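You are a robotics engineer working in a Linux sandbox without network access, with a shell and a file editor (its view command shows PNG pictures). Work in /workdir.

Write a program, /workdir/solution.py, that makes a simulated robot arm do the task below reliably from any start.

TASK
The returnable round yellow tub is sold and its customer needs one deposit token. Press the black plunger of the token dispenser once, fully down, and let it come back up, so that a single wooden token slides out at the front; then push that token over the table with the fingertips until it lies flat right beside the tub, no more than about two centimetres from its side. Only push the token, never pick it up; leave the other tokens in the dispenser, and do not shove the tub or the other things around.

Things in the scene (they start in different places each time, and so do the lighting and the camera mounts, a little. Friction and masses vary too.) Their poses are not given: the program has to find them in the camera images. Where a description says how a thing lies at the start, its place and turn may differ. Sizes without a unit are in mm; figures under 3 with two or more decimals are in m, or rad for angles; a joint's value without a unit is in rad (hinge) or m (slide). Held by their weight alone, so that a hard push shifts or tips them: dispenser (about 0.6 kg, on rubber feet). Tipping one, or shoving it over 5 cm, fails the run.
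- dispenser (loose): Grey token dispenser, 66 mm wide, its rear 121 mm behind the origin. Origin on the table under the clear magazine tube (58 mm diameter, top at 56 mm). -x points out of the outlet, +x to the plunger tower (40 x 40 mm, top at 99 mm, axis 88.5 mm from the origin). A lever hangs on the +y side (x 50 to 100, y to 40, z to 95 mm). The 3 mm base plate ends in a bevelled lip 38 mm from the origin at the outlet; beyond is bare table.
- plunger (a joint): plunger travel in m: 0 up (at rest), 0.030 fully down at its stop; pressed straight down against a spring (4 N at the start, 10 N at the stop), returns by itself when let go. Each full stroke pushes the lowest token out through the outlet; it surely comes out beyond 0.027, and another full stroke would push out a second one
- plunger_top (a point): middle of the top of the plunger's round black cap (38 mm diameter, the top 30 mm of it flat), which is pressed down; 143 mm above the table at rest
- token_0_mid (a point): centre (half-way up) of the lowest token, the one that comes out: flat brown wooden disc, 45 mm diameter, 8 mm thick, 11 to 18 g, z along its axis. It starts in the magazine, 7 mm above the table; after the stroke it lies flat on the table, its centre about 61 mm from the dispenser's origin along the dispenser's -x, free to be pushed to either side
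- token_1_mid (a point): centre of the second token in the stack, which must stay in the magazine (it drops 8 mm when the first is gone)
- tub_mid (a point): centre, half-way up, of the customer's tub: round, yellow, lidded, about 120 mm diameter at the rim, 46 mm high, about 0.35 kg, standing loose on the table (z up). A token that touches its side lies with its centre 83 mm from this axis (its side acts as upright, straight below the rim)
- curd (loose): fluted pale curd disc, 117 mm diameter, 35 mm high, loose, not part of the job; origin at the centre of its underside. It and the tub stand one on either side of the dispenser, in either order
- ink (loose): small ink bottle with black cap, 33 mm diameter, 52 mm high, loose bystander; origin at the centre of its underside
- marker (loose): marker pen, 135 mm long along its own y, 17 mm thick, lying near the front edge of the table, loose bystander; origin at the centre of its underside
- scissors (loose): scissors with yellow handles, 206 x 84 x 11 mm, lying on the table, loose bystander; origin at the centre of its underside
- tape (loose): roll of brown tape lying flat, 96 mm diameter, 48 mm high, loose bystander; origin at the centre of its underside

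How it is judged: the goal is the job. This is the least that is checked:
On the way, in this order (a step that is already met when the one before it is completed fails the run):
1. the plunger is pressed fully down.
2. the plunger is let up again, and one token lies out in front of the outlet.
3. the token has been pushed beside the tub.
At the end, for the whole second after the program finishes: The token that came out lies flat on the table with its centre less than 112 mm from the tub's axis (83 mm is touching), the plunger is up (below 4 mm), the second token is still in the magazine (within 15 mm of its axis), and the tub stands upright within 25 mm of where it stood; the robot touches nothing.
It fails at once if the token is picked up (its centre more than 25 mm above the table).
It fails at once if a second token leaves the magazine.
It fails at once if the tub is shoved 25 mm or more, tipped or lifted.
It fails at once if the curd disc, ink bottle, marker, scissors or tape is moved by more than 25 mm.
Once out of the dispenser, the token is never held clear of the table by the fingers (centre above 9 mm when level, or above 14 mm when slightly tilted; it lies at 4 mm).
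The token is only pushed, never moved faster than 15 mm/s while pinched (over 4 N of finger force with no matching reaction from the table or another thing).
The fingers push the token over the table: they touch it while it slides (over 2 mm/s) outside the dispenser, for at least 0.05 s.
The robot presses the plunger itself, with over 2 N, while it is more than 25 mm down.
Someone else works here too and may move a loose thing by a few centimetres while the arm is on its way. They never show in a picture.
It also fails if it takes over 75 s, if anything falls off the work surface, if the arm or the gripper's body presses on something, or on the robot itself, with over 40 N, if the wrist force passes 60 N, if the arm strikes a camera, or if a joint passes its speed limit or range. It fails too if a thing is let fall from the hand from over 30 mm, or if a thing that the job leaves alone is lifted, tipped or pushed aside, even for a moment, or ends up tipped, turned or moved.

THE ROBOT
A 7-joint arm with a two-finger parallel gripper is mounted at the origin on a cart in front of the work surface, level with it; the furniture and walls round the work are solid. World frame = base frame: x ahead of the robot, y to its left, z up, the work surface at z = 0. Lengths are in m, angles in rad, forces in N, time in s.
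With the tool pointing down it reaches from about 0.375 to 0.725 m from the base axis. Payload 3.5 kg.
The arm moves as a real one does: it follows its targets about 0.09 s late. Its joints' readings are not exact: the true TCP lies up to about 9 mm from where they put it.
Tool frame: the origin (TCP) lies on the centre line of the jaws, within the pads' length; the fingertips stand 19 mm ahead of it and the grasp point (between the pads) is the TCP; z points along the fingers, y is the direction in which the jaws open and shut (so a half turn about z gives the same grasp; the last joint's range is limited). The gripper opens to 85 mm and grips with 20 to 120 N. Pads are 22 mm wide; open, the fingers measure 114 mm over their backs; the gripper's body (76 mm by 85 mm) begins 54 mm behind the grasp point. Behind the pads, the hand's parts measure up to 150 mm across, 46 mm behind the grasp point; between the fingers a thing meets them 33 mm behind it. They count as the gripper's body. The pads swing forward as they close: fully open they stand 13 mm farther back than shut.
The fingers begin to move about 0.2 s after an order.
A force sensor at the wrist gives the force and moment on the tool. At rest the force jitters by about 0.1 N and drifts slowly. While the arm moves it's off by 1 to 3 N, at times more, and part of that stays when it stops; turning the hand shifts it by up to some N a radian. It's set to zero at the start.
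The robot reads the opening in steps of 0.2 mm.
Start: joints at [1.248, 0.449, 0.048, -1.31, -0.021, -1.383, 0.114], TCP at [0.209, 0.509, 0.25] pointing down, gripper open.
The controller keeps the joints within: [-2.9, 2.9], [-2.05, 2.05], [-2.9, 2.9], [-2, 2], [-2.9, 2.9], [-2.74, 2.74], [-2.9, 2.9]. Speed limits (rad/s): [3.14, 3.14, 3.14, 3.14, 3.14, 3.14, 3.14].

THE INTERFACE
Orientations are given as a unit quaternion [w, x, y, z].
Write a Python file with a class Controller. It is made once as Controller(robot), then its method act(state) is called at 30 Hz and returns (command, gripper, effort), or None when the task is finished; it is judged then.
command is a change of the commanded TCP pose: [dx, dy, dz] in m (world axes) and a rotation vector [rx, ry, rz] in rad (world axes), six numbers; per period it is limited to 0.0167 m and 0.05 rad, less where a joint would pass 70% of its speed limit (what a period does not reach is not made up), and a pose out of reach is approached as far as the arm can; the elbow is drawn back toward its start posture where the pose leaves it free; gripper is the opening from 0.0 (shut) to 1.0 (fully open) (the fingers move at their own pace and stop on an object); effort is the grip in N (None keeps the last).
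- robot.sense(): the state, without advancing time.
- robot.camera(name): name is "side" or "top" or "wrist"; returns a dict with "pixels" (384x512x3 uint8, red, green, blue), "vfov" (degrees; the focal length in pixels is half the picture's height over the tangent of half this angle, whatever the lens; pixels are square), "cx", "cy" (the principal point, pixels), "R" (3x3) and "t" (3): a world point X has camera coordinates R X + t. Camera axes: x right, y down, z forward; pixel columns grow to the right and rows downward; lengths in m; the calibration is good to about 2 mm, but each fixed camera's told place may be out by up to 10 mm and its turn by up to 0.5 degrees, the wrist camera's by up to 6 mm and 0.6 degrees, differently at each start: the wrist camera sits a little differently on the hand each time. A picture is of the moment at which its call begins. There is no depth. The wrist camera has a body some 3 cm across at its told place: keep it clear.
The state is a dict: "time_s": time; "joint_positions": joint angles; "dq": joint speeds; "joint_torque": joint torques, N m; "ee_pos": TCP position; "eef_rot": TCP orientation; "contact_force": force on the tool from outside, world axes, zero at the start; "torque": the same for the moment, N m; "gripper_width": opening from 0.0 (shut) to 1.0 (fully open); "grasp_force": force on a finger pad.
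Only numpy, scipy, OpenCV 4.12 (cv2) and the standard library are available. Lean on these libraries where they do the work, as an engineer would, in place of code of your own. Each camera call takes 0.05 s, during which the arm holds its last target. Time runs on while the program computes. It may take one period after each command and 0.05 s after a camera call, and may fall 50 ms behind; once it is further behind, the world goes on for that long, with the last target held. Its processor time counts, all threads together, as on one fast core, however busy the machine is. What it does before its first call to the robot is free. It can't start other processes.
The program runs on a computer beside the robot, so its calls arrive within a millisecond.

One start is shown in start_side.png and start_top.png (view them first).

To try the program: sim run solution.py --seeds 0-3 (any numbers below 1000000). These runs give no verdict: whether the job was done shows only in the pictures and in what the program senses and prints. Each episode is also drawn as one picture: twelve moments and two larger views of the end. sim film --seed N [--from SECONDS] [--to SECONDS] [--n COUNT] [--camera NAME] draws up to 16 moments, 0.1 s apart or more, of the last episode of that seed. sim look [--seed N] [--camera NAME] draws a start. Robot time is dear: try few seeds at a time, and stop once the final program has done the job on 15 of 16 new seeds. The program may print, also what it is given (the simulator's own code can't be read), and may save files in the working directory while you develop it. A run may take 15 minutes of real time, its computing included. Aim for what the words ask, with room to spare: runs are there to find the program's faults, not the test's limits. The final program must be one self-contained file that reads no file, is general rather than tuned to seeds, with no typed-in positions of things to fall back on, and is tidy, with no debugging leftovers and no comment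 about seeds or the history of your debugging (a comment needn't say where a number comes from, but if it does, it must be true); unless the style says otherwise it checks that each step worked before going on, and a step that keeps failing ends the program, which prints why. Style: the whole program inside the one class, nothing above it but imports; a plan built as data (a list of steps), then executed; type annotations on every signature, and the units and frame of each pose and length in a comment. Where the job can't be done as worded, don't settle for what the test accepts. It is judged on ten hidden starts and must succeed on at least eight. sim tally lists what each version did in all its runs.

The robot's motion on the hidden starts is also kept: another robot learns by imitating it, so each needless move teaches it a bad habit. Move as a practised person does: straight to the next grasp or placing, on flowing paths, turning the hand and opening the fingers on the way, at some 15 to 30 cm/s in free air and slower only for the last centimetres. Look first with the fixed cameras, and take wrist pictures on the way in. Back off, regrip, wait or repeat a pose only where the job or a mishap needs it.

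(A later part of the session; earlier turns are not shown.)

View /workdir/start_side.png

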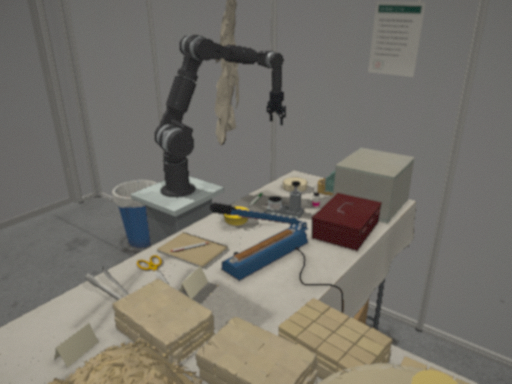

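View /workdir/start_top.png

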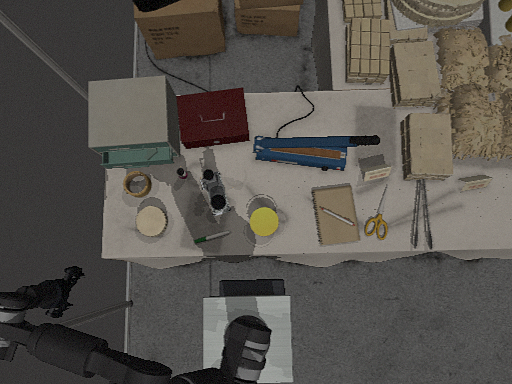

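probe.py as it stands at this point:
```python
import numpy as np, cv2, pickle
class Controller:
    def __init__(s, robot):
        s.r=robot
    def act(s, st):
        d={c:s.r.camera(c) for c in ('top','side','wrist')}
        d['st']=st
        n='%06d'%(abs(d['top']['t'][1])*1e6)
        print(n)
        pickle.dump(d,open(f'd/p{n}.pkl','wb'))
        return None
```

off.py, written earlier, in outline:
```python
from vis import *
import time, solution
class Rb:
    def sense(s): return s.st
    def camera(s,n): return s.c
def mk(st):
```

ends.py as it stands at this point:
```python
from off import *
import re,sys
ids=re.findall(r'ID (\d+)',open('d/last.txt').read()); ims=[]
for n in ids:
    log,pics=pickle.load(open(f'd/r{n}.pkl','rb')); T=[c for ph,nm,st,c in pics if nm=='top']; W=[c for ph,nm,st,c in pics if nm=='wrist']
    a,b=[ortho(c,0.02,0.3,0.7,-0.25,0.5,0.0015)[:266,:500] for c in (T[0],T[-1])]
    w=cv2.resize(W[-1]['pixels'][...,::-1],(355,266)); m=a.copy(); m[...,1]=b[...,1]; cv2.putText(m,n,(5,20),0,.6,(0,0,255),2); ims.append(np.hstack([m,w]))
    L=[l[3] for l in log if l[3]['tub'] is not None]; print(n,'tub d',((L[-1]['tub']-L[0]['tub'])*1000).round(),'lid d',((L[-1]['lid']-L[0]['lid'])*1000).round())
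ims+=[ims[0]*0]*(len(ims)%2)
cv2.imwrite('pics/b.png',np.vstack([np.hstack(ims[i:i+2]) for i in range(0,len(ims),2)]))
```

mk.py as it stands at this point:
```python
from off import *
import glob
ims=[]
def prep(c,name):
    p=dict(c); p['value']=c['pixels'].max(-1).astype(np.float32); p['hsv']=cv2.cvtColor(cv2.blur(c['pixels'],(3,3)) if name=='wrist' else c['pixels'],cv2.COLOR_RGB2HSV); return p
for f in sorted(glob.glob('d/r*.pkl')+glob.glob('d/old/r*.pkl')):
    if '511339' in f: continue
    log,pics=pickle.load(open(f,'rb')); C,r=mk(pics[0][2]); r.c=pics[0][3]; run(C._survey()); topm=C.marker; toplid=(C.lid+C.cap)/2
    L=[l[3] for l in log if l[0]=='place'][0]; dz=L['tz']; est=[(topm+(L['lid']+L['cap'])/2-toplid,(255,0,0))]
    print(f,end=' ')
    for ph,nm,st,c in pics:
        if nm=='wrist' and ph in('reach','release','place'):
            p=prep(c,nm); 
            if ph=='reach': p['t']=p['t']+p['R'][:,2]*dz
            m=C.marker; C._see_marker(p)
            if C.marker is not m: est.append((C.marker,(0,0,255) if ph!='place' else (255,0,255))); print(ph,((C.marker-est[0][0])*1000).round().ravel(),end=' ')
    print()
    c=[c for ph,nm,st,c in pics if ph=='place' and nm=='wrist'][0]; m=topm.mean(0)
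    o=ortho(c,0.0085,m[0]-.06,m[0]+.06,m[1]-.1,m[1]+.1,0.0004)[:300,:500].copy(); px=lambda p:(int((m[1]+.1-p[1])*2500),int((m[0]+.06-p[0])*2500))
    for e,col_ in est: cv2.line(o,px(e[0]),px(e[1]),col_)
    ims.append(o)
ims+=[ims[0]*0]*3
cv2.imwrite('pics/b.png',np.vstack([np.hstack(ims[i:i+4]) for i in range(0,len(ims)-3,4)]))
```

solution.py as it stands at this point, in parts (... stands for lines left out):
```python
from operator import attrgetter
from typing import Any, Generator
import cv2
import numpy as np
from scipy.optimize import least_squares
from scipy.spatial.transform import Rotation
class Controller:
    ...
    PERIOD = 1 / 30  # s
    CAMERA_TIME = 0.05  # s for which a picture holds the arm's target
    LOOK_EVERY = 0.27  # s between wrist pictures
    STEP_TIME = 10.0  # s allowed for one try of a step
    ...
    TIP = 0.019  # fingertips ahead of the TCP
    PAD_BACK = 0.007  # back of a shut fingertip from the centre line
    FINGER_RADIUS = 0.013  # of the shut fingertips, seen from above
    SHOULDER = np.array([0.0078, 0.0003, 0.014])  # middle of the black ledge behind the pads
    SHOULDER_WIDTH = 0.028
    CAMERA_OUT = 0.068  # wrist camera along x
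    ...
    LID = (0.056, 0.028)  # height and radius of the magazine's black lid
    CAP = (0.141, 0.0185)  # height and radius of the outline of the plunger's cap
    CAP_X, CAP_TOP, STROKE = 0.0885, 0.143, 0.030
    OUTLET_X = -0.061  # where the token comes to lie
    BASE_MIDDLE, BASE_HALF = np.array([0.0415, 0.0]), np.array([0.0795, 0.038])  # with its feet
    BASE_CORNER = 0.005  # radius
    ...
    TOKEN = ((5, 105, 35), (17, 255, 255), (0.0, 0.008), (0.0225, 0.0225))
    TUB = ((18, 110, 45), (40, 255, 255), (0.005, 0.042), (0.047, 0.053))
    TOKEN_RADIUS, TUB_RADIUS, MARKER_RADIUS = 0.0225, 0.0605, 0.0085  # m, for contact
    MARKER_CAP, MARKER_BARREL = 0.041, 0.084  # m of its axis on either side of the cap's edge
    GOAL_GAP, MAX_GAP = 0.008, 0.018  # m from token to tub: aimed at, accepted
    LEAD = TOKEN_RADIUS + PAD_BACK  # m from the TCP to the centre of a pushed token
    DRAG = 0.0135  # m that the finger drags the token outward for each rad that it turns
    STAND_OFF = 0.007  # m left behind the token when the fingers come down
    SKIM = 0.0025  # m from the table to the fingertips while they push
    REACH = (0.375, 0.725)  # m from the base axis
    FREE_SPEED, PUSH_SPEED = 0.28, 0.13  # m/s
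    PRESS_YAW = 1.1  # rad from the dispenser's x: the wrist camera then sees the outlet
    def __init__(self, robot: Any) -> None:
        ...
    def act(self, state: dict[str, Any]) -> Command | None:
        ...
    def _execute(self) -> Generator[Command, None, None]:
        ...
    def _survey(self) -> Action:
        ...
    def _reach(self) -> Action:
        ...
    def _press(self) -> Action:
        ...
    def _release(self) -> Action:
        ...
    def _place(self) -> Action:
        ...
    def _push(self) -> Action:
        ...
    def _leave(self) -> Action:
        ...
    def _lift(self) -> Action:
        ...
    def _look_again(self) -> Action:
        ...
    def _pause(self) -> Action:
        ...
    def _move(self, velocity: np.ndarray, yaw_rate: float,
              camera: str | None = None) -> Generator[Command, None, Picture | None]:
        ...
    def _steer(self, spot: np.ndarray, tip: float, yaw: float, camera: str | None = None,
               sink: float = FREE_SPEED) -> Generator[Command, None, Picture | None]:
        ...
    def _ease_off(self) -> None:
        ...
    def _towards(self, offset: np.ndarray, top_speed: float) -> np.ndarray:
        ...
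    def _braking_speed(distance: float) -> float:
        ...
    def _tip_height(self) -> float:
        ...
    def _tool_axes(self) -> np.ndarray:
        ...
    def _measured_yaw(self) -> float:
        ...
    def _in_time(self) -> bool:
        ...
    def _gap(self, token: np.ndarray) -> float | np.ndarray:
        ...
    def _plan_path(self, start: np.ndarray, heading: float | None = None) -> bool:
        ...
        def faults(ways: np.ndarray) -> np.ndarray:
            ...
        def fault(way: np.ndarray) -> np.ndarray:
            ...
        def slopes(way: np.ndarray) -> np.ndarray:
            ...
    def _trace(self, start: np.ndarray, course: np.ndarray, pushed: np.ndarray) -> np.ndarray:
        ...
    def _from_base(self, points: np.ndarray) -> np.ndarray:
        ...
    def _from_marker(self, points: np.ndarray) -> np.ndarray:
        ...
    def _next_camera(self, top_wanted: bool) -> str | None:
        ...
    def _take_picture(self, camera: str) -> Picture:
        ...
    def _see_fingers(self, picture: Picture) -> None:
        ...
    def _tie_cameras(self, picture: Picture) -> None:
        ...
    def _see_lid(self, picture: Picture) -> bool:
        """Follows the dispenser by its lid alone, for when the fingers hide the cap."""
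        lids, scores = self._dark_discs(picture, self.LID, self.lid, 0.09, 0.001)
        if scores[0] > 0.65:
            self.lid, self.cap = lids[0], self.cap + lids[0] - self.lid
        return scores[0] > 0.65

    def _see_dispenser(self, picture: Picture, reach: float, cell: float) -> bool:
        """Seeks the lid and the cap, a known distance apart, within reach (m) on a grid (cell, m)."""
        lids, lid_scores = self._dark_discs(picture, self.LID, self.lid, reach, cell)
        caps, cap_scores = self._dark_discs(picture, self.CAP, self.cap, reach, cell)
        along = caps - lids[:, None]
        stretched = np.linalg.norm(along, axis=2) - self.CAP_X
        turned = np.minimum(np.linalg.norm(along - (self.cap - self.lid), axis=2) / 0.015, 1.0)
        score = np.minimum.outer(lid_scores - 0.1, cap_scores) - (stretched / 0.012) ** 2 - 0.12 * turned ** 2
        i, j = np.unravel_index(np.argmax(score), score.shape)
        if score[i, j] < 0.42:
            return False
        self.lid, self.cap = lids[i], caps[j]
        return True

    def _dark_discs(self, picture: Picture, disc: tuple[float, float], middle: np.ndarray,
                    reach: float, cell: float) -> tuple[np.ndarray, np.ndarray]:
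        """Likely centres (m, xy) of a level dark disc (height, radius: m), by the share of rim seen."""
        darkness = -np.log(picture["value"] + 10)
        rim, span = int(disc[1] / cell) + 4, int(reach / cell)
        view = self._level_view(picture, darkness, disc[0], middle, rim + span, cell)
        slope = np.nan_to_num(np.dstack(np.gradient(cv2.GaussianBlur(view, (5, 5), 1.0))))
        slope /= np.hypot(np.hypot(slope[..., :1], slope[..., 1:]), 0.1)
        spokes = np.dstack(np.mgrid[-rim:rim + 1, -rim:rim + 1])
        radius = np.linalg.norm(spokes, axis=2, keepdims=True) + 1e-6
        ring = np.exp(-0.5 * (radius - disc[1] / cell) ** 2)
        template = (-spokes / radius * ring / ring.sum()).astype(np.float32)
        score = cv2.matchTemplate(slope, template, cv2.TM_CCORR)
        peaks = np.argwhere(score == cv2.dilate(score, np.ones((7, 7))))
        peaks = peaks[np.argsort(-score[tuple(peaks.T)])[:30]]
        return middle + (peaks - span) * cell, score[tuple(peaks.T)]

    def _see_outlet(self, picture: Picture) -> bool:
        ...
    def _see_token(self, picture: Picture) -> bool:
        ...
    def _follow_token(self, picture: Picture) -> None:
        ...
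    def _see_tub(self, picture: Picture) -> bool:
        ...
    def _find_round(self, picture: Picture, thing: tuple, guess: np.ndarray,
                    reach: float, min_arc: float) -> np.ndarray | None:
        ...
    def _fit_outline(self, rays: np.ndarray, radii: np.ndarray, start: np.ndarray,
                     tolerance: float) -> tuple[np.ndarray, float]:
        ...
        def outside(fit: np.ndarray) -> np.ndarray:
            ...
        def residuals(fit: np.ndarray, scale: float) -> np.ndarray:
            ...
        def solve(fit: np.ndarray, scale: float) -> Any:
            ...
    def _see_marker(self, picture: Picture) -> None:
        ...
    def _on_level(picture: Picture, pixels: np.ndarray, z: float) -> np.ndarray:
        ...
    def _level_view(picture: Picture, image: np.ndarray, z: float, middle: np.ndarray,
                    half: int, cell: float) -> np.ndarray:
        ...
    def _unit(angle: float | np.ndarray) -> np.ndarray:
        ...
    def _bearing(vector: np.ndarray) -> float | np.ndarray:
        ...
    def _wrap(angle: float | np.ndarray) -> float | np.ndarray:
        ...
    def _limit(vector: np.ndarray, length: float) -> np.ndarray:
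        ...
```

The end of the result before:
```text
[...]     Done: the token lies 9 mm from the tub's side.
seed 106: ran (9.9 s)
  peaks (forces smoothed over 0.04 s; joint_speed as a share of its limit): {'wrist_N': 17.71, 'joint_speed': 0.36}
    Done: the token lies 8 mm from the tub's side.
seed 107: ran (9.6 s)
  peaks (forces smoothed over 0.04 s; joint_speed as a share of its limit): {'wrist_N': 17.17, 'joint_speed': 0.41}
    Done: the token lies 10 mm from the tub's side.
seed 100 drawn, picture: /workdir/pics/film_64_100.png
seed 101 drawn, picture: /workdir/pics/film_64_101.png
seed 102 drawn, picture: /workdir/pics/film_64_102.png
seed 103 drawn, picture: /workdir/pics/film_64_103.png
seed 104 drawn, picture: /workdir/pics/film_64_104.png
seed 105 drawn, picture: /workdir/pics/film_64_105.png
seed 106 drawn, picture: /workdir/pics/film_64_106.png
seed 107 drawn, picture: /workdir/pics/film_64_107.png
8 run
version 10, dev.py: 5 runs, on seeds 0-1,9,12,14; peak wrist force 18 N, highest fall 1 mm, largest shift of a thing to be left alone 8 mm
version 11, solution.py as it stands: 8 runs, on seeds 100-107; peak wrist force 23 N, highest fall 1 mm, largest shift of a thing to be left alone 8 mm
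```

```bash
cd /workdir; sim run probe.py --seeds 100,200-229 | grep -E '^seed|^    [0-9]' | grep -v drawn | paste - - >> d/map.txt; cat > surv.py <<'E'
from off import *
s=open('solution.py').read().replace("        if score[i, j] <","        self.dbg=(score,lids,caps,lid_scores,cap_scores,i,j)\n        if score[i, j] <"); ns={}; exec(s,ns); ims=[]
for k,d in load().items():
    r=Rb(); r.st=d['st']; r.c=d['top']; C=ns['Controller'](r); t=time.process_time(); f=run(C._survey()); t=time.process_time()-t; sc,l,c,ls,cs,i,j=C.dbg
    o=sc[np.linalg.norm(l-l[i],axis=1)>0.02].max(); line='%d best %.2f lid %.2f cap %.2f len %.1f other %.2f t %.3f'%(k,sc[i,j],ls[i],cs[j],1000*np.linalg.norm(l[i]-c[j]),o,t)
    im=ortho(d['top'],0.03,0.3,0.7,-0.25,0.5,0.002)[:200,:375].copy(); px=lambda p:(int((0.5-p[1])*500),int((0.7-p[0])*500))
    if not f:
        C.token=C.lid-.061*C._unit(C._bearing(C.cap-C.lid)); ok=C._plan_path(C.token); P=C.path[:-25]; F=P-C.LEAD*C._unit(C.course[:-25]); F[0]-=.007*C._unit(C.course[0])
        line+=' %s mk %.1f fmk %.1f base %.1f fbase %.1f turn %.0f len %d rmin %.3f'%(ok,1000*C._from_marker(P).min()-22.5,1000*C._from_marker(F).min()-13,1000*C._from_base(P).min()-22.5,1000*C._from_base(F).min()-13,np.degrees(abs(np.diff(C.course)).sum()),len(P),np.linalg.norm(F,axis=1).min())
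        for p in P[::20]: cv2.circle(im,px(p),11,(0,100,255))
        cv2.circle(im,px(F[0]),7,(255,0,255))
        if C.marker is not None: cv2.line(im,px(C.marker[0]),px(C.marker[1]),(0,0,255))
    print(line,f or ''); cv2.putText(im,str(k),(3,15),0,.5,(0,0,255))
    if k>=100: ims.append(im)
ims+=[ims[0]*0]*4
cv2.imwrite('pics/b.png',np.vstack([np.hstack(ims[i:i+5]) for i in range(0,35,5)]))
cv2.imwrite('pics/c.png',ortho(load()[100]['top'],0.1,0.3,0.75,-0.2,0.4,0.0006))
E
python3 surv.py
```

View /workdir/pics/b.png

View /workdir/pics/c.png

```text
0 best 0.65 lid 0.87 cap 0.85 len 87.9 other 0.24 t 0.078 True mk 22.0 fmk 19.9 base 0.5 fbase 6.9 turn 13 len 230 rmin 0.405 
1 best 0.65 lid 0.89 cap 0.90 len 86.8 other 0.09 t 0.052 True mk 47.1 fmk 53.8 base 0.5 fbase 7.9 turn 19 len 156 rmin 0.438 
2 best 0.59 lid 0.81 cap 0.86 len 88.8 other 0.23 t 0.056 True mk 50.4 fmk 53.3 base 0.5 fbase 6.9 turn 4 len 82 rmin 0.481 
3 best 0.44 lid 0.66 cap 0.75 len 88.4 other 0.15 t 0.056 True mk 28.4 fmk 34.5 base 0.5 fbase 8.0 turn 33 len 232 rmin 0.415 
4 best 0.64 lid 0.88 cap 0.87 len 86.8 other 0.25 t 0.064 True mk 21.0 fmk 29.0 base 0.5 fbase 7.8 turn 13 len 139 rmin 0.441 
5 best 0.62 lid 0.86 cap 0.86 len 86.8 other 0.11 t 0.069 True mk 30.4 fmk 39.2 base 0.5 fbase 7.5 turn 5 len 113 rmin 0.425 
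6 best 0.57 lid 0.79 cap 0.77 len 88.1 other 0.09 t 0.072 True mk 3.1 fmk 2.3 base 0.5 fbase 2.7 turn 16 len 114 rmin 0.410 
7 best 0.59 lid 0.82 cap 0.80 len 87.1 other 0.22 t 0.068 True mk 92.3 fmk 92.3 base 0.5 fbase 6.7 turn 8 len 45 rmin 0.464 
8 best 0.60 lid 0.84 cap 0.81 len 87.1 other 0.28 t 0.069 True mk 78.7 fmk 88.8 base 0.5 fbase 7.0 turn 4 len 158 rmin 0.472 
9 best 0.58 lid 0.81 cap 0.81 len 87.1 other 0.22 t 0.067 True mk 36.4 fmk 45.1 base 0.5 fbase 7.4 turn 1 len 132 rmin 0.438 
10 best 0.62 lid 0.84 cap 0.83 len 88.3 other 0.14 t 0.059 True mk 24.3 fmk 32.3 base 0.5 fbase 7.9 turn 23 len 171 rmin 0.420 
11 best 0.67 lid 0.90 cap 0.90 len 89.3 other 0.15 t 0.075 True mk 48.3 fmk 47.0 base 0.5 fbase 7.7 turn 4 len 41 rmin 0.400 
12 best 0.61 lid 0.87 cap 0.83 len 85.9 other 0.23 t 0.058 True mk 56.5 fmk 65.2 base 0.5 fbase 7.9 turn 22 len 185 rmin 0.439 
13 best 0.56 lid 0.79 cap 0.80 len 87.1 other 0.16 t 0.058 True mk 3.4 fmk 4.6 base 0.5 fbase 5.0 turn 4 len 112 rmin 0.461 
14 best 0.65 lid 0.90 cap 0.87 len 86.3 other 0.22 t 0.064 True mk 24.4 fmk 33.0 base 0.5 fbase 7.7 turn 20 len 322 rmin 0.410 
15 best 0.49 lid 0.71 cap 0.75 len 89.3 other 0.13 t 0.065 True mk 109.1 fmk 116.4 base 0.5 fbase 6.8 turn 36 len 266 rmin 0.499 
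100 best 0.41 lid 0.65 cap 0.75 len 86.8 other 0.16 t 0.042 the top camera shows no dispenser
200 best 0.67 lid 0.90 cap 0.85 len 87.5 other 0.09 t 0.068 True mk 12.3 fmk 15.7 base 0.5 fbase 7.0 turn 4 len 138 rmin 0.414 
201 best 0.61 lid 0.87 cap 0.87 len 86.1 other 0.23 t 0.056 True mk 64.0 fmk 54.6 base 0.5 fbase 7.7 turn 4 len 48 rmin 0.426 
202 best 0.66 lid 0.90 cap 0.86 len 86.6 other 0.30 t 0.064 True mk 55.6 fmk 65.3 base 0.5 fbase 7.0 turn 3 len 286 rmin 0.474 
203 best 0.67 lid 0.89 cap 0.88 len 87.5 other 0.18 t 0.064 True mk 48.2 fmk 58.2 base 0.5 fbase 6.9 turn 15 len 250 rmin 0.455 
204 best 0.68 lid 0.91 cap 0.88 len 87.5 other 0.17 t 0.060 True mk 68.1 fmk 69.8 base 0.5 fbase 6.9 turn 5 len 45 rmin 0.462 
205 best 0.69 lid 0.91 cap 0.91 len 87.9 other 0.17 t 0.058 True mk 4.9 fmk 9.1 base 0.5 fbase 7.6 turn 4 len 97 rmin 0.451 
206 best 0.57 lid 0.82 cap 0.84 len 86.4 other 0.11 t 0.079 True mk 117.5 fmk 127.4 base 0.5 fbase 7.1 turn 1 len 126 rmin 0.488 
207 best 0.62 lid 0.88 cap 0.88 len 86.1 other 0.13 t 0.056 True mk 103.3 fmk 111.7 base 0.5 fbase 7.6 turn 11 len 184 rmin 0.479 
208 best 0.57 lid 0.83 cap 0.88 len 86.0 other 0.28 t 0.052 True mk 82.3 fmk 90.8 base 0.5 fbase 7.6 turn 9 len 149 rmin 0.470 
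209 best 0.52 lid 0.80 cap 0.80 len 85.4 other 0.10 t 0.057 True mk 23.9 fmk 31.8 base 0.5 fbase 7.8 turn 8 len 80 rmin 0.440 
210 best 0.53 lid 0.79 cap 0.83 len 86.2 other 0.24 t 0.053 True mk 46.2 fmk 55.7 base 0.5 fbase 7.2 turn 0 len 234 rmin 0.421 
211 best 0.66 lid 0.92 cap 0.91 len 86.2 other 0.14 t 0.056 True mk 69.8 fmk 78.4 base 0.5 fbase 6.9 turn 4 len 90 rmin 0.484 
212 best 0.50 lid 0.73 cap 0.77 len 87.1 other 0.07 t 0.048 True mk 108.6 fmk 121.2 base 0.5 fbase 6.9 turn 4 len 63 rmin 0.505 
213 best 0.54 lid 0.76 cap 0.80 len 88.1 other 0.10 t 0.049 True mk 46.9 fmk 57.5 base 0.5 fbase 6.9 turn 11 len 142 rmin 0.489 
214 best 0.58 lid 0.82 cap 0.78 len 86.8 other 0.14 t 0.051 True mk 127.5 fmk 131.4 base 0.5 fbase 6.8 turn 13 len 136 rmin 0.490 
215 best 0.60 lid 0.82 cap 0.81 len 87.9 other 0.25 t 0.061 True mk 64.8 fmk 61.9 base 0.5 fbase 6.9 turn 7 len 158 rmin 0.451 
216 best 0.61 lid 0.87 cap 0.86 len 86.1 other 0.25 t 0.063 True mk 54.5 fmk 64.0 base 0.5 fbase 7.3 turn 0 len 251 rmin 0.454 
217 best 0.58 lid 0.83 cap 0.79 len 86.4 other 0.22 t 0.051 True mk 82.1 fmk 91.9 base 0.5 fbase 7.0 turn 4 len 137 rmin 0.501 
218 best 0.67 lid 0.89 cap 0.91 len 88.4 other 0.20 t 0.061 True mk 89.8 fmk 96.3 base 0.5 fbase 7.3 turn 0 len 251 rmin 0.472 
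219 best 0.48 lid 0.71 cap 0.74 len 87.4 other 0.23 t 0.063 True mk 51.2 fmk 59.0 base 0.5 fbase 8.0 turn 25 len 187 rmin 0.445 
220 best 0.51 lid 0.73 cap 0.70 len 88.8 other 0.12 t 0.069 True mk 68.6 fmk 72.0 base 0.5 fbase 6.9 turn 2 len 20 rmin 0.430 
221 best 0.62 lid 0.84 cap 0.83 len 88.6 other 0.12 t 0.053 True mk 56.1 fmk 68.8 base 0.5 fbase 6.7 turn 12 len 61 rmin 0.483 
222 best 0.52 lid 0.74 cap 0.75 len 88.3 other 0.17 t 0.056 True mk 13.1 fmk 23.6 base 0.5 fbase 8.1 turn 31 len 237 rmin 0.402 
223 best 0.66 lid 0.90 cap 0.90 len 86.6 other 0.28 t 0.055 True mk 15.3 fmk 23.2 base 0.5 fbase 7.9 turn 15 len 103 rmin 0.416 
224 best 0.49 lid 0.74 cap 0.77 len 86.3 other 0.21 t 0.051 True mk 22.2 fmk 31.3 base 0.5 fbase 7.5 turn 7 len 192 rmin 0.452 
225 best 0.65 lid 0.88 cap 0.85 len 87.5 other 0.16 t 0.059 True mk 66.0 fmk 76.0 base 0.5 fbase 7.0 turn 3 len 122 rmin 0.437 
226 best 0.56 lid 0.84 cap 0.84 len 85.5 other 0.22 t 0.064 True mk 21.2 fmk 30.0 base 0.5 fbase 7.5 turn 13 len 335 rmin 0.484 
227 best 0.61 lid 0.83 cap 0.82 len 88.4 other 0.17 t 0.054 True mk 45.2 fmk 54.2 base 0.5 fbase 7.6 turn 7 len 143 rmin 0.447 
228 best 0.46 lid 0.68 cap 0.77 len 88.8 other 0.18 t 0.056 True mk 103.7 fmk 103.6 base 0.5 fbase 6.9 turn 4 len 67 rmin 0.480 
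229 best 0.64 lid 0.86 cap 0.88 len 88.6 other 0.19 t 0.054 True mk 13.8 fmk 23.9 base 0.5 fbase 7.7 turn 7 len 139 rmin 0.448
```

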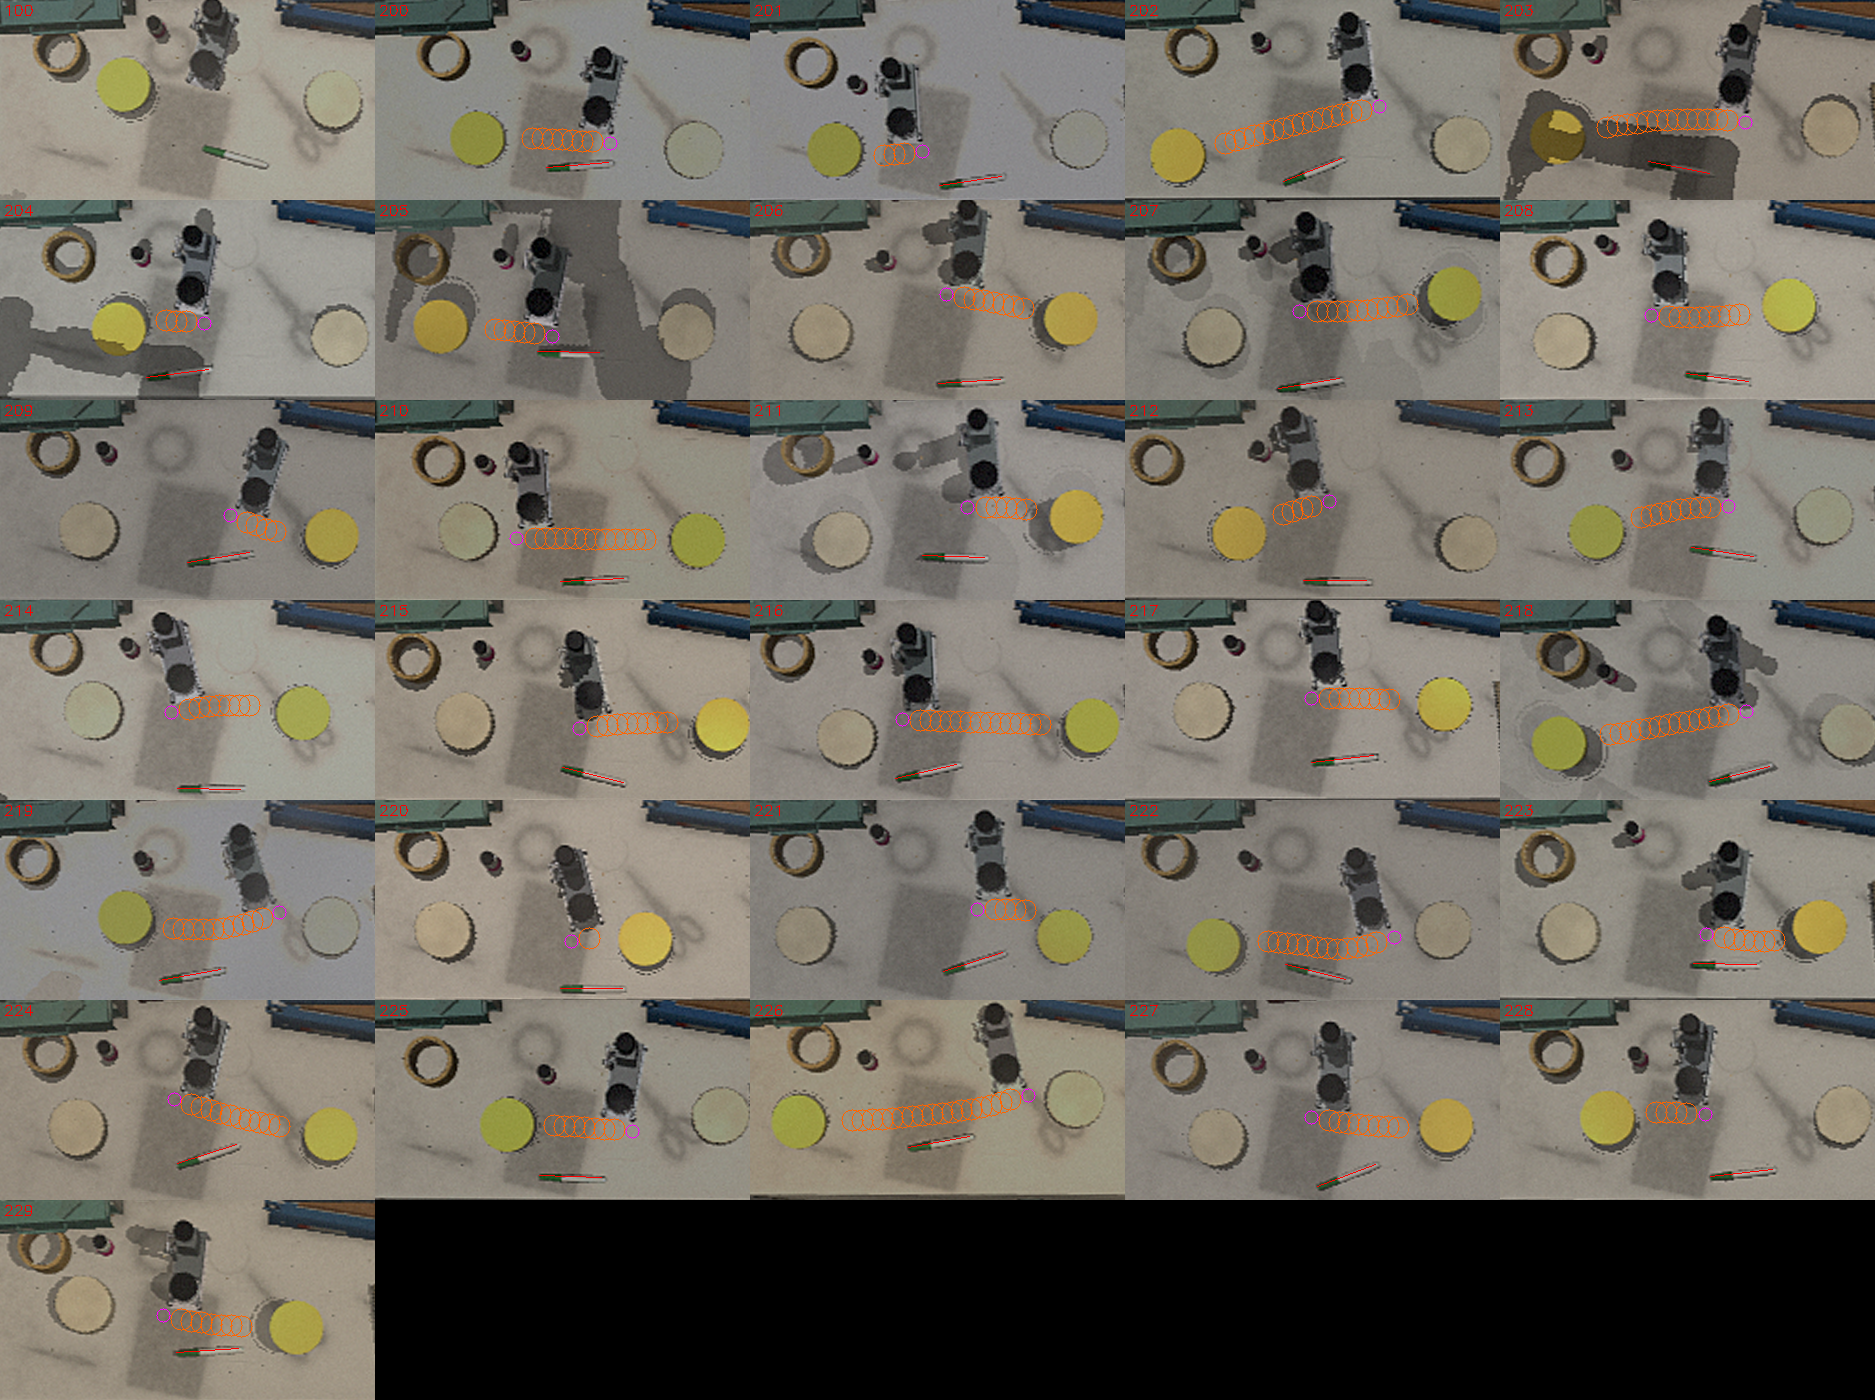

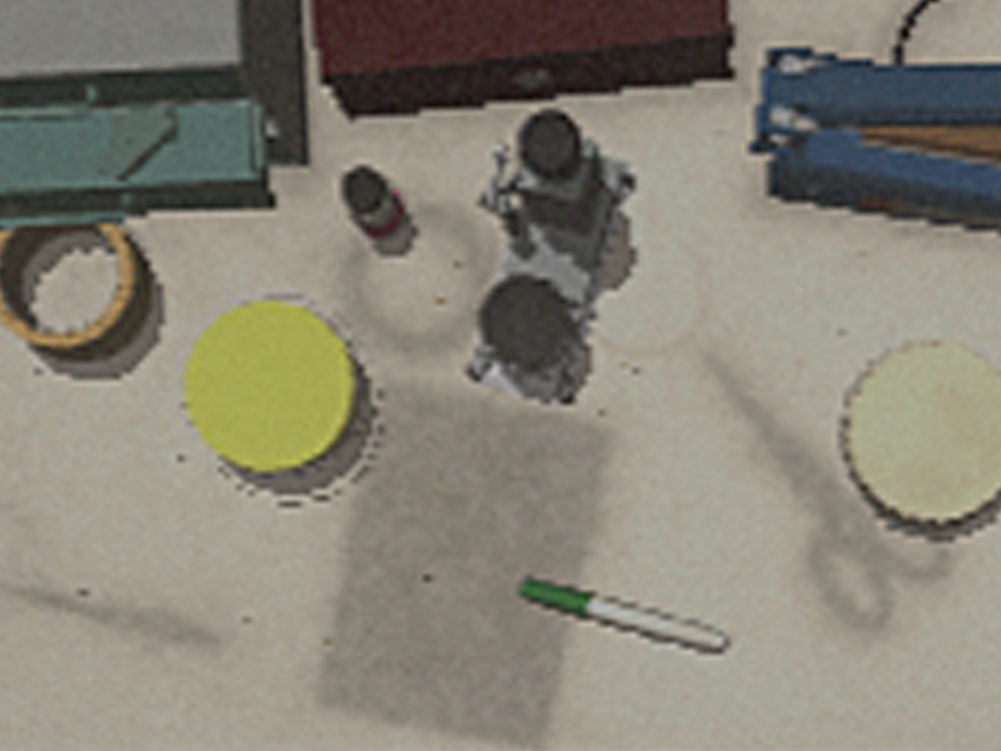

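```bash
cd /workdir; cat > eps.py <<'E'
from off import *
import glob
for eps in (0.1,0.05,0.03):
    s=open('solution.py').read().replace("        if score[i, j] <","        self.dbg=(score,lids,caps,lid_scores,cap_scores,i,j)\n        if score[i, j] <").replace("slope[..., 1:]), 0.1)","slope[..., 1:]), %g)"%eps); ns={}; exec(s,ns); A=[]
    for k,d in load().items():
        r=Rb(); r.st=d['st']; r.c=d['top']; C=ns['Controller'](r); run(C._survey()); sc,l,c,ls,cs,i,j=C.dbg
        A.append((sc[i,j],sc[np.linalg.norm(l-l[i],axis=1)>0.02].max(),ls[i]))
    A=np.array(A); print(eps,'top true',np.sort(A[:,0])[:4],'false',np.sort(A[:,1])[-4:],'minmargin',(A[:,0]-A[:,1]).min(),'lid',np.sort(A[:,2])[:3])
    T=[];Fa=[];LT=[];LF=[];last=[];TL=[];TF=[]
    for f in glob.glob('d/r*.pkl')+glob.glob('d/old/r*.pkl'):
        log,pics=pickle.load(open(f,'rb')); L=[l[3] for l in log if l[0]=='press'][0]; best=0
        for ph,nm,st,c in pics:
            if ph!='reach' or np.linalg.norm(st['ee_pos'][:2]-L['cap'])>.16: continue
            p=dict(c); p['value']=c['pixels'].max(-1).astype(np.float32); C.lid,C.cap=L['lid'],L['cap']
            if nm=='top':
                l,ls=C._dark_discs(p,C.LID,C.lid,.035,.002); TL.append(ls[0]); TF.append(ls[np.linalg.norm(l-l[0],axis=1)>.012].max()); continue
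            C._see_dispenser(p,.09,.001); sc,l,c,ls,cs,i,j=C.dbg
            el=np.linalg.norm(l-L['lid'],axis=1)>.006; bad=el[:,None]|(np.linalg.norm(c-L['cap'],axis=1)>.006)
            Fa.append(sc[bad].max()); LF.append(ls[el].max()); t=sc[~bad].max() if (~bad).any() else 0
            if Fa[-1]>t: T.append(Fa[-1])
            last_=(t,ls[~el].max(initial=0))
        last.append(last_)
    last=np.array(last); print('   wrist last true',np.sort(last[:,0])[:5],'lid',np.sort(last[:,1])[:3],'winning false',np.sort(T)[-4:],'false lid',np.sort(LF)[-3:],'top tie',np.sort(TL)[:3],np.sort(TF)[-3:])
E
python3 eps.py
```

```text
0.1 top true [0.4096 0.439  0.4553 0.4811] false [0.2756 0.2765 0.2781 0.3035] minmargin 0.2478113780764044 lid [0.6489 0.6591 0.6759]
   wrist last true [0.5003 0.5267 0.546  0.5482 0.5498] lid [0.7675 0.7733 0.8373] winning false [0.133  0.1447 0.1858 0.2108] false lid [0.8671 0.8852 0.8889] top tie [0.6566 0.657  0.7079] [0.3658 0.3762 0.4428]
0.05 top true [0.5072 0.5423 0.5717 0.5932] false [0.3536 0.3576 0.3605 0.3663] minmargin 0.23026177232486295 lid [0.7273 0.7816 0.7924]
   wrist last true [0.5385 0.546  0.5572 0.583  0.6008] lid [0.8606 0.8624 0.9034] winning false [0.1748 0.1921 0.2503 0.2525] false lid [0.9264 0.9302 0.9378] top tie [0.7235 0.724  0.8284] [0.4412 0.4587 0.5178]
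0.03 top true [0.5297 0.5981 0.6098 0.6158] false [0.3742 0.3891 0.4073 0.4125] minmargin 0.24636325185519742 lid [0.7498 0.8365 0.8374]
   wrist last true [0.5193 0.546  0.5806 0.6096 0.6104] lid [0.8942 0.8948 0.9205] winning false [0.1986 0.2087 0.2773 0.2807] false lid [0.9485 0.9551 0.9559] top tie [0.746  0.7466 0.866 ] [0.5069 0.5318 0.5547]
```

```bash
cd /workdir; sed -i 's/slope\[..., 1:\]), 0.1)/slope[..., 1:]), 0.05)/; s/score\[i, j\] < 0.42/score[i, j] < 0.38/' solution.py; sed -i 's/for eps in (0.1,0.05,0.03)/for eps in (0.05,)/; s/LF.append(ls\[el\].max())/LF.append(ls[np.linalg.norm(l-L["lid"],axis=1)>.015].max())/' eps.py; python3 eps.py; python3 surv.py | grep -vc True; sim run solution.py --seeds 100,220,222,203 2>&1 | grep -vE 'printed'; sim tally | tail -1
```

```text
0.05 top true [0.5072 0.5423 0.5717 0.5932] false [0.3536 0.3576 0.3605 0.3663] minmargin 0.23026177232486295 lid [0.7273 0.7816 0.7924]
   wrist last true [0.5385 0.546  0.5572 0.583  0.6008] lid [0.8606 0.8624 0.9034] winning false [0.1748 0.1921 0.2503 0.2525] false lid [0.9264 0.9302 0.9378] top tie [0.7235 0.724  0.8284] [0.4412 0.4587 0.5178]
0
seed 100: ran (9.57 s)
  peaks (forces smoothed over 0.04 s; joint_speed as a share of its limit): {'wrist_N': 17.4, 'joint_speed': 0.4}
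    Done: the token lies 8 mm from the tub's side.
seed 220: ran (8.98 s)
  peaks (forces smoothed over 0.04 s; joint_speed as a share of its limit): {'wrist_N': 19.24, 'joint_speed': 0.43}
    Done: the token lies 9 mm from the tub's side.
seed 222: ran (11.07 s)
  peaks (forces smoothed over 0.04 s; joint_speed as a share of its limit): {'wrist_N': 17.89, 'joint_speed': 0.34}
    Done: the token lies 9 mm from the tub's side.
seed 203: ran (11.23 s)
  peaks (forces smoothed over 0.04 s; joint_speed as a share of its limit): {'wrist_N': 17.05, 'joint_speed': 0.38}
    Done: the token lies 12 mm from the tub's side.
seed 100 drawn, picture: /workdir/pics/film_99_100.png
seed 203 drawn, picture: /workdir/pics/film_99_203.png
seed 220 drawn, picture: /workdir/pics/film_99_220.png
seed 222 drawn, picture: /workdir/pics/film_99_222.png
4 run
version 12, solution.py as it stands: 4 runs, on seeds 100,203,220,222; peak wrist force 19 N, highest fall 1 mm, largest shift of a thing to be left alone 8 mm
```

```bash
cd /workdir; python3 - <<'E'
s=open('solution.py').read()
i=s.index("        lids, scores = self._dark_discs(picture, self.LID, self.lid, 0.09, 0.001)"); j=s.index("    def _see_dispenser")
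s=s[:i]+'''        lids, scores = self._dark_discs(picture, self.LID, self.lid, 0.06, 0.001)
        # The cap looks much like the lid, so a disc far from the lid's last place does not count.
        if scores[0] < 0.68 or np.linalg.norm(lids[0] - self.lid) > 0.06:
            return False
        self.lid, self.cap = lids[0], self.cap + lids[0] - self.lid
        return True

'''+s[j:]
open('solution.py','w').write(s)
E
sed -i 's/LF.append(ls\[np.linalg.norm(l-L\["lid"\],axis=1)>.015\].max())/dd=np.linalg.norm(l-L["lid"],axis=1); LF.append(ls[(dd>.015)\&(dd<.08)].max(initial=0))/' eps.py; python3 eps.py
sim run solution.py --seeds 300-307 2>&1 | grep -vE 'printed'; sim tally | tail -1; sim run solution.py --seeds 308-315 2>&1 | grep -vE 'printed'; sim tally | tail -1
python3 - <<'E'
import cv2,glob,numpy as np
ims=[]
for s in range(300,316):
    im=cv2.imread(sorted(glob.glob(f'pics/film_*_{s}.png'))[-1])[675:]; im=np.hstack([im[:,:600],cv2.resize(im[150:330,700:1000],(600,450),interpolation=cv2.INTER_CUBIC)]); im=cv2.resize(im,(666,250),interpolation=cv2.INTER_AREA); cv2.putText(im,str(s),(5,40),0,.7,(0,0,255),2); ims.append(im)
ims+=[ims[0]*0]*2
cv2.imwrite('pics/b.png',np.vstack([np.hstack(ims[i:i+3]) for i in range(0,18,3)]))
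E
```

View /workdir/pics/b.png

```text
0.05 top true [0.5072 0.5423 0.5717 0.5932] false [0.3536 0.3576 0.3605 0.3663] minmargin 0.23026177232486295 lid [0.7273 0.7816 0.7924]
   wrist last true [0.5385 0.546  0.5572 0.583  0.6008] lid [0.8606 0.8624 0.9034] winning false [0.1748 0.1921 0.2503 0.2525] false lid [0.4364 0.437  0.4678] top tie [0.7235 0.724  0.8284] [0.4412 0.4587 0.5178]
seed 300: ran (10.07 s)
  peaks (forces smoothed over 0.04 s; joint_speed as a share of its limit): {'wrist_N': 18.28, 'joint_speed': 0.45}
    Done: the token lies 8 mm from the tub's side.
seed 301: ran (10.23 s)
  peaks (forces smoothed over 0.04 s; joint_speed as a share of its limit): {'wrist_N': 18.18, 'joint_speed': 0.41}
    Done: the token lies 4 mm from the tub's side.
seed 302: ran (11.52 s)
  peaks (forces smoothed over 0.04 s; joint_speed as a share of its limit): {'wrist_N': 18.63, 'joint_speed': 0.35}
    Done: the token lies 9 mm from the tub's side.
seed 303: ran (9.6 s)
  peaks (forces smoothed over 0.04 s; joint_speed as a share of its limit): {'wrist_N': 17.13, 'joint_speed': 0.41}
    Done: the token lies 9 mm from the tub's side.
seed 304: ran (10.32 s)
  peaks (forces smoothed over 0.04 s; joint_speed as a share of its limit): {'wrist_N': 20.24, 'joint_speed': 0.44}
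    Done: the token lies 5 mm from the tub's side.
seed 305: ran (10.45 s)
  peaks (forces smoothed over 0.04 s; joint_speed as a share of its limit): {'wrist_N': 16.75, 'joint_speed': 0.37}
    Done: the token lies 11 mm from the tub's side.
seed 306: ran (10.57 s)
  peaks (forces smoothed over 0.04 s; joint_speed as a share of its limit): {'wrist_N': 17.08, 'joint_speed': 0.35}
    Done: the token lies 11 mm from the tub's side.
seed 307: ran (10.32 s)
  peaks (forces smoothed over 0.04 s; joint_speed as a share of its limit): {'wrist_N': 16.73, 'joint_speed': 0.35}
    Done: the token lies 8 mm from the tub's side.
seed 300 drawn, picture: /workdir/pics/film_107_300.png
seed 301 drawn, picture: /workdir/pics/film_107_301.png
seed 302 drawn, picture: /workdir/pics/film_107_302.png
seed 303 drawn, picture: /workdir/pics/film_107_303.png
seed 304 drawn, picture: /workdir/pics/film_107_304.png
seed 305 drawn, picture: /workdir/pics/film_107_305.png
seed 306 drawn, picture: /workdir/pics/film_107_306.png
seed 307 drawn, picture: /workdir/pics/film_107_307.png
8 run
version 13, solution.py as it stands: 8 runs, on seeds 300-307; peak wrist force 20 N, highest fall 1 mm, largest shift of a thing to be left alone 8 mm
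seed 308: ran (10.4 s)
  peaks (forces smoothed over 0.04 s; joint_speed as a share of its limit): {'wrist_N': 16.59, 'joint_speed': 0.37}
    Done: the token lies 9 mm from the tub's side.
seed 309: ran (7.95 s)
  peaks (forces smoothed over 0.04 s; joint_speed as a share of its limit): {'wrist_N': 4.04, 'joint_speed': 0.63}
    reach failed: the wrist camera shows no plunger under the fingers
    reach failed: the wrist camera shows no plunger under the fingers
    reach failed: the wrist camera shows no plunger under the fingers
    Stopped: reach failed 3 times, last because the wrist camera shows no plunger under the fingers.
seed 310: ran (10.63 s)
  peaks (forces smoothed over 0.04 s; joint_speed as a share of its limit): {'wrist_N': 15.65, 'joint_speed': 0.43}
    Done: the token lies 7 mm from the tub's side.
seed 311: ran (9.43 s)
  peaks (forces smoothed over 0.04 s; joint_speed as a share of its limit): {'wrist_N': 19.99, 'joint_speed': 0.42}
    Done: the token lies 11 mm from the tub's side.
seed 312: ran (10.53 s)
  peaks (forces smoothed over 0.04 s; joint_speed as a share of its limit): {'wrist_N': 18.01, 'joint_speed': 0.39}
    Done: the token lies 9 mm from the tub's side.
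seed 313: ran (10.3 s)
  peaks (forces smoothed over 0.04 s; joint_speed as a share of its limit): {'wrist_N': 16.67, 'joint_speed': 0.39}
    Done: the token lies 9 mm from the tub's side.
seed 314: ran (10.95 s)
  peaks (forces smoothed over 0.04 s; joint_speed as a share of its limit): {'wrist_N': 18.7, 'joint_speed': 0.35}
    Done: the token lies 9 mm from the tub's side.
seed 315: ran (10.4 s)
  peaks (forces smoothed over 0.04 s; joint_speed as a share of its limit): {'wrist_N': 16.42, 'joint_speed': 0.4}
    Done: the token lies 9 mm from the tub's side.
seed 308 drawn, picture: /workdir/pics/film_115_308.png
seed 309 drawn, picture: /workdir/pics/film_115_309.png
seed 310 drawn, picture: /workdir/pics/film_115_310.png
seed 311 drawn, picture: /workdir/pics/film_115_311.png
seed 312 drawn, picture: /workdir/pics/film_115_312.png
seed 313 drawn, picture: /workdir/pics/film_115_313.png
seed 314 drawn, picture: /workdir/pics/film_115_314.png
seed 315 drawn, picture: /workdir/pics/film_115_315.png
8 run
version 13, solution.py as it stands: 16 runs, on seeds 300-315; peak wrist force 20 N, highest fall 1 mm, largest shift of a thing to be left alone 8 mm
```

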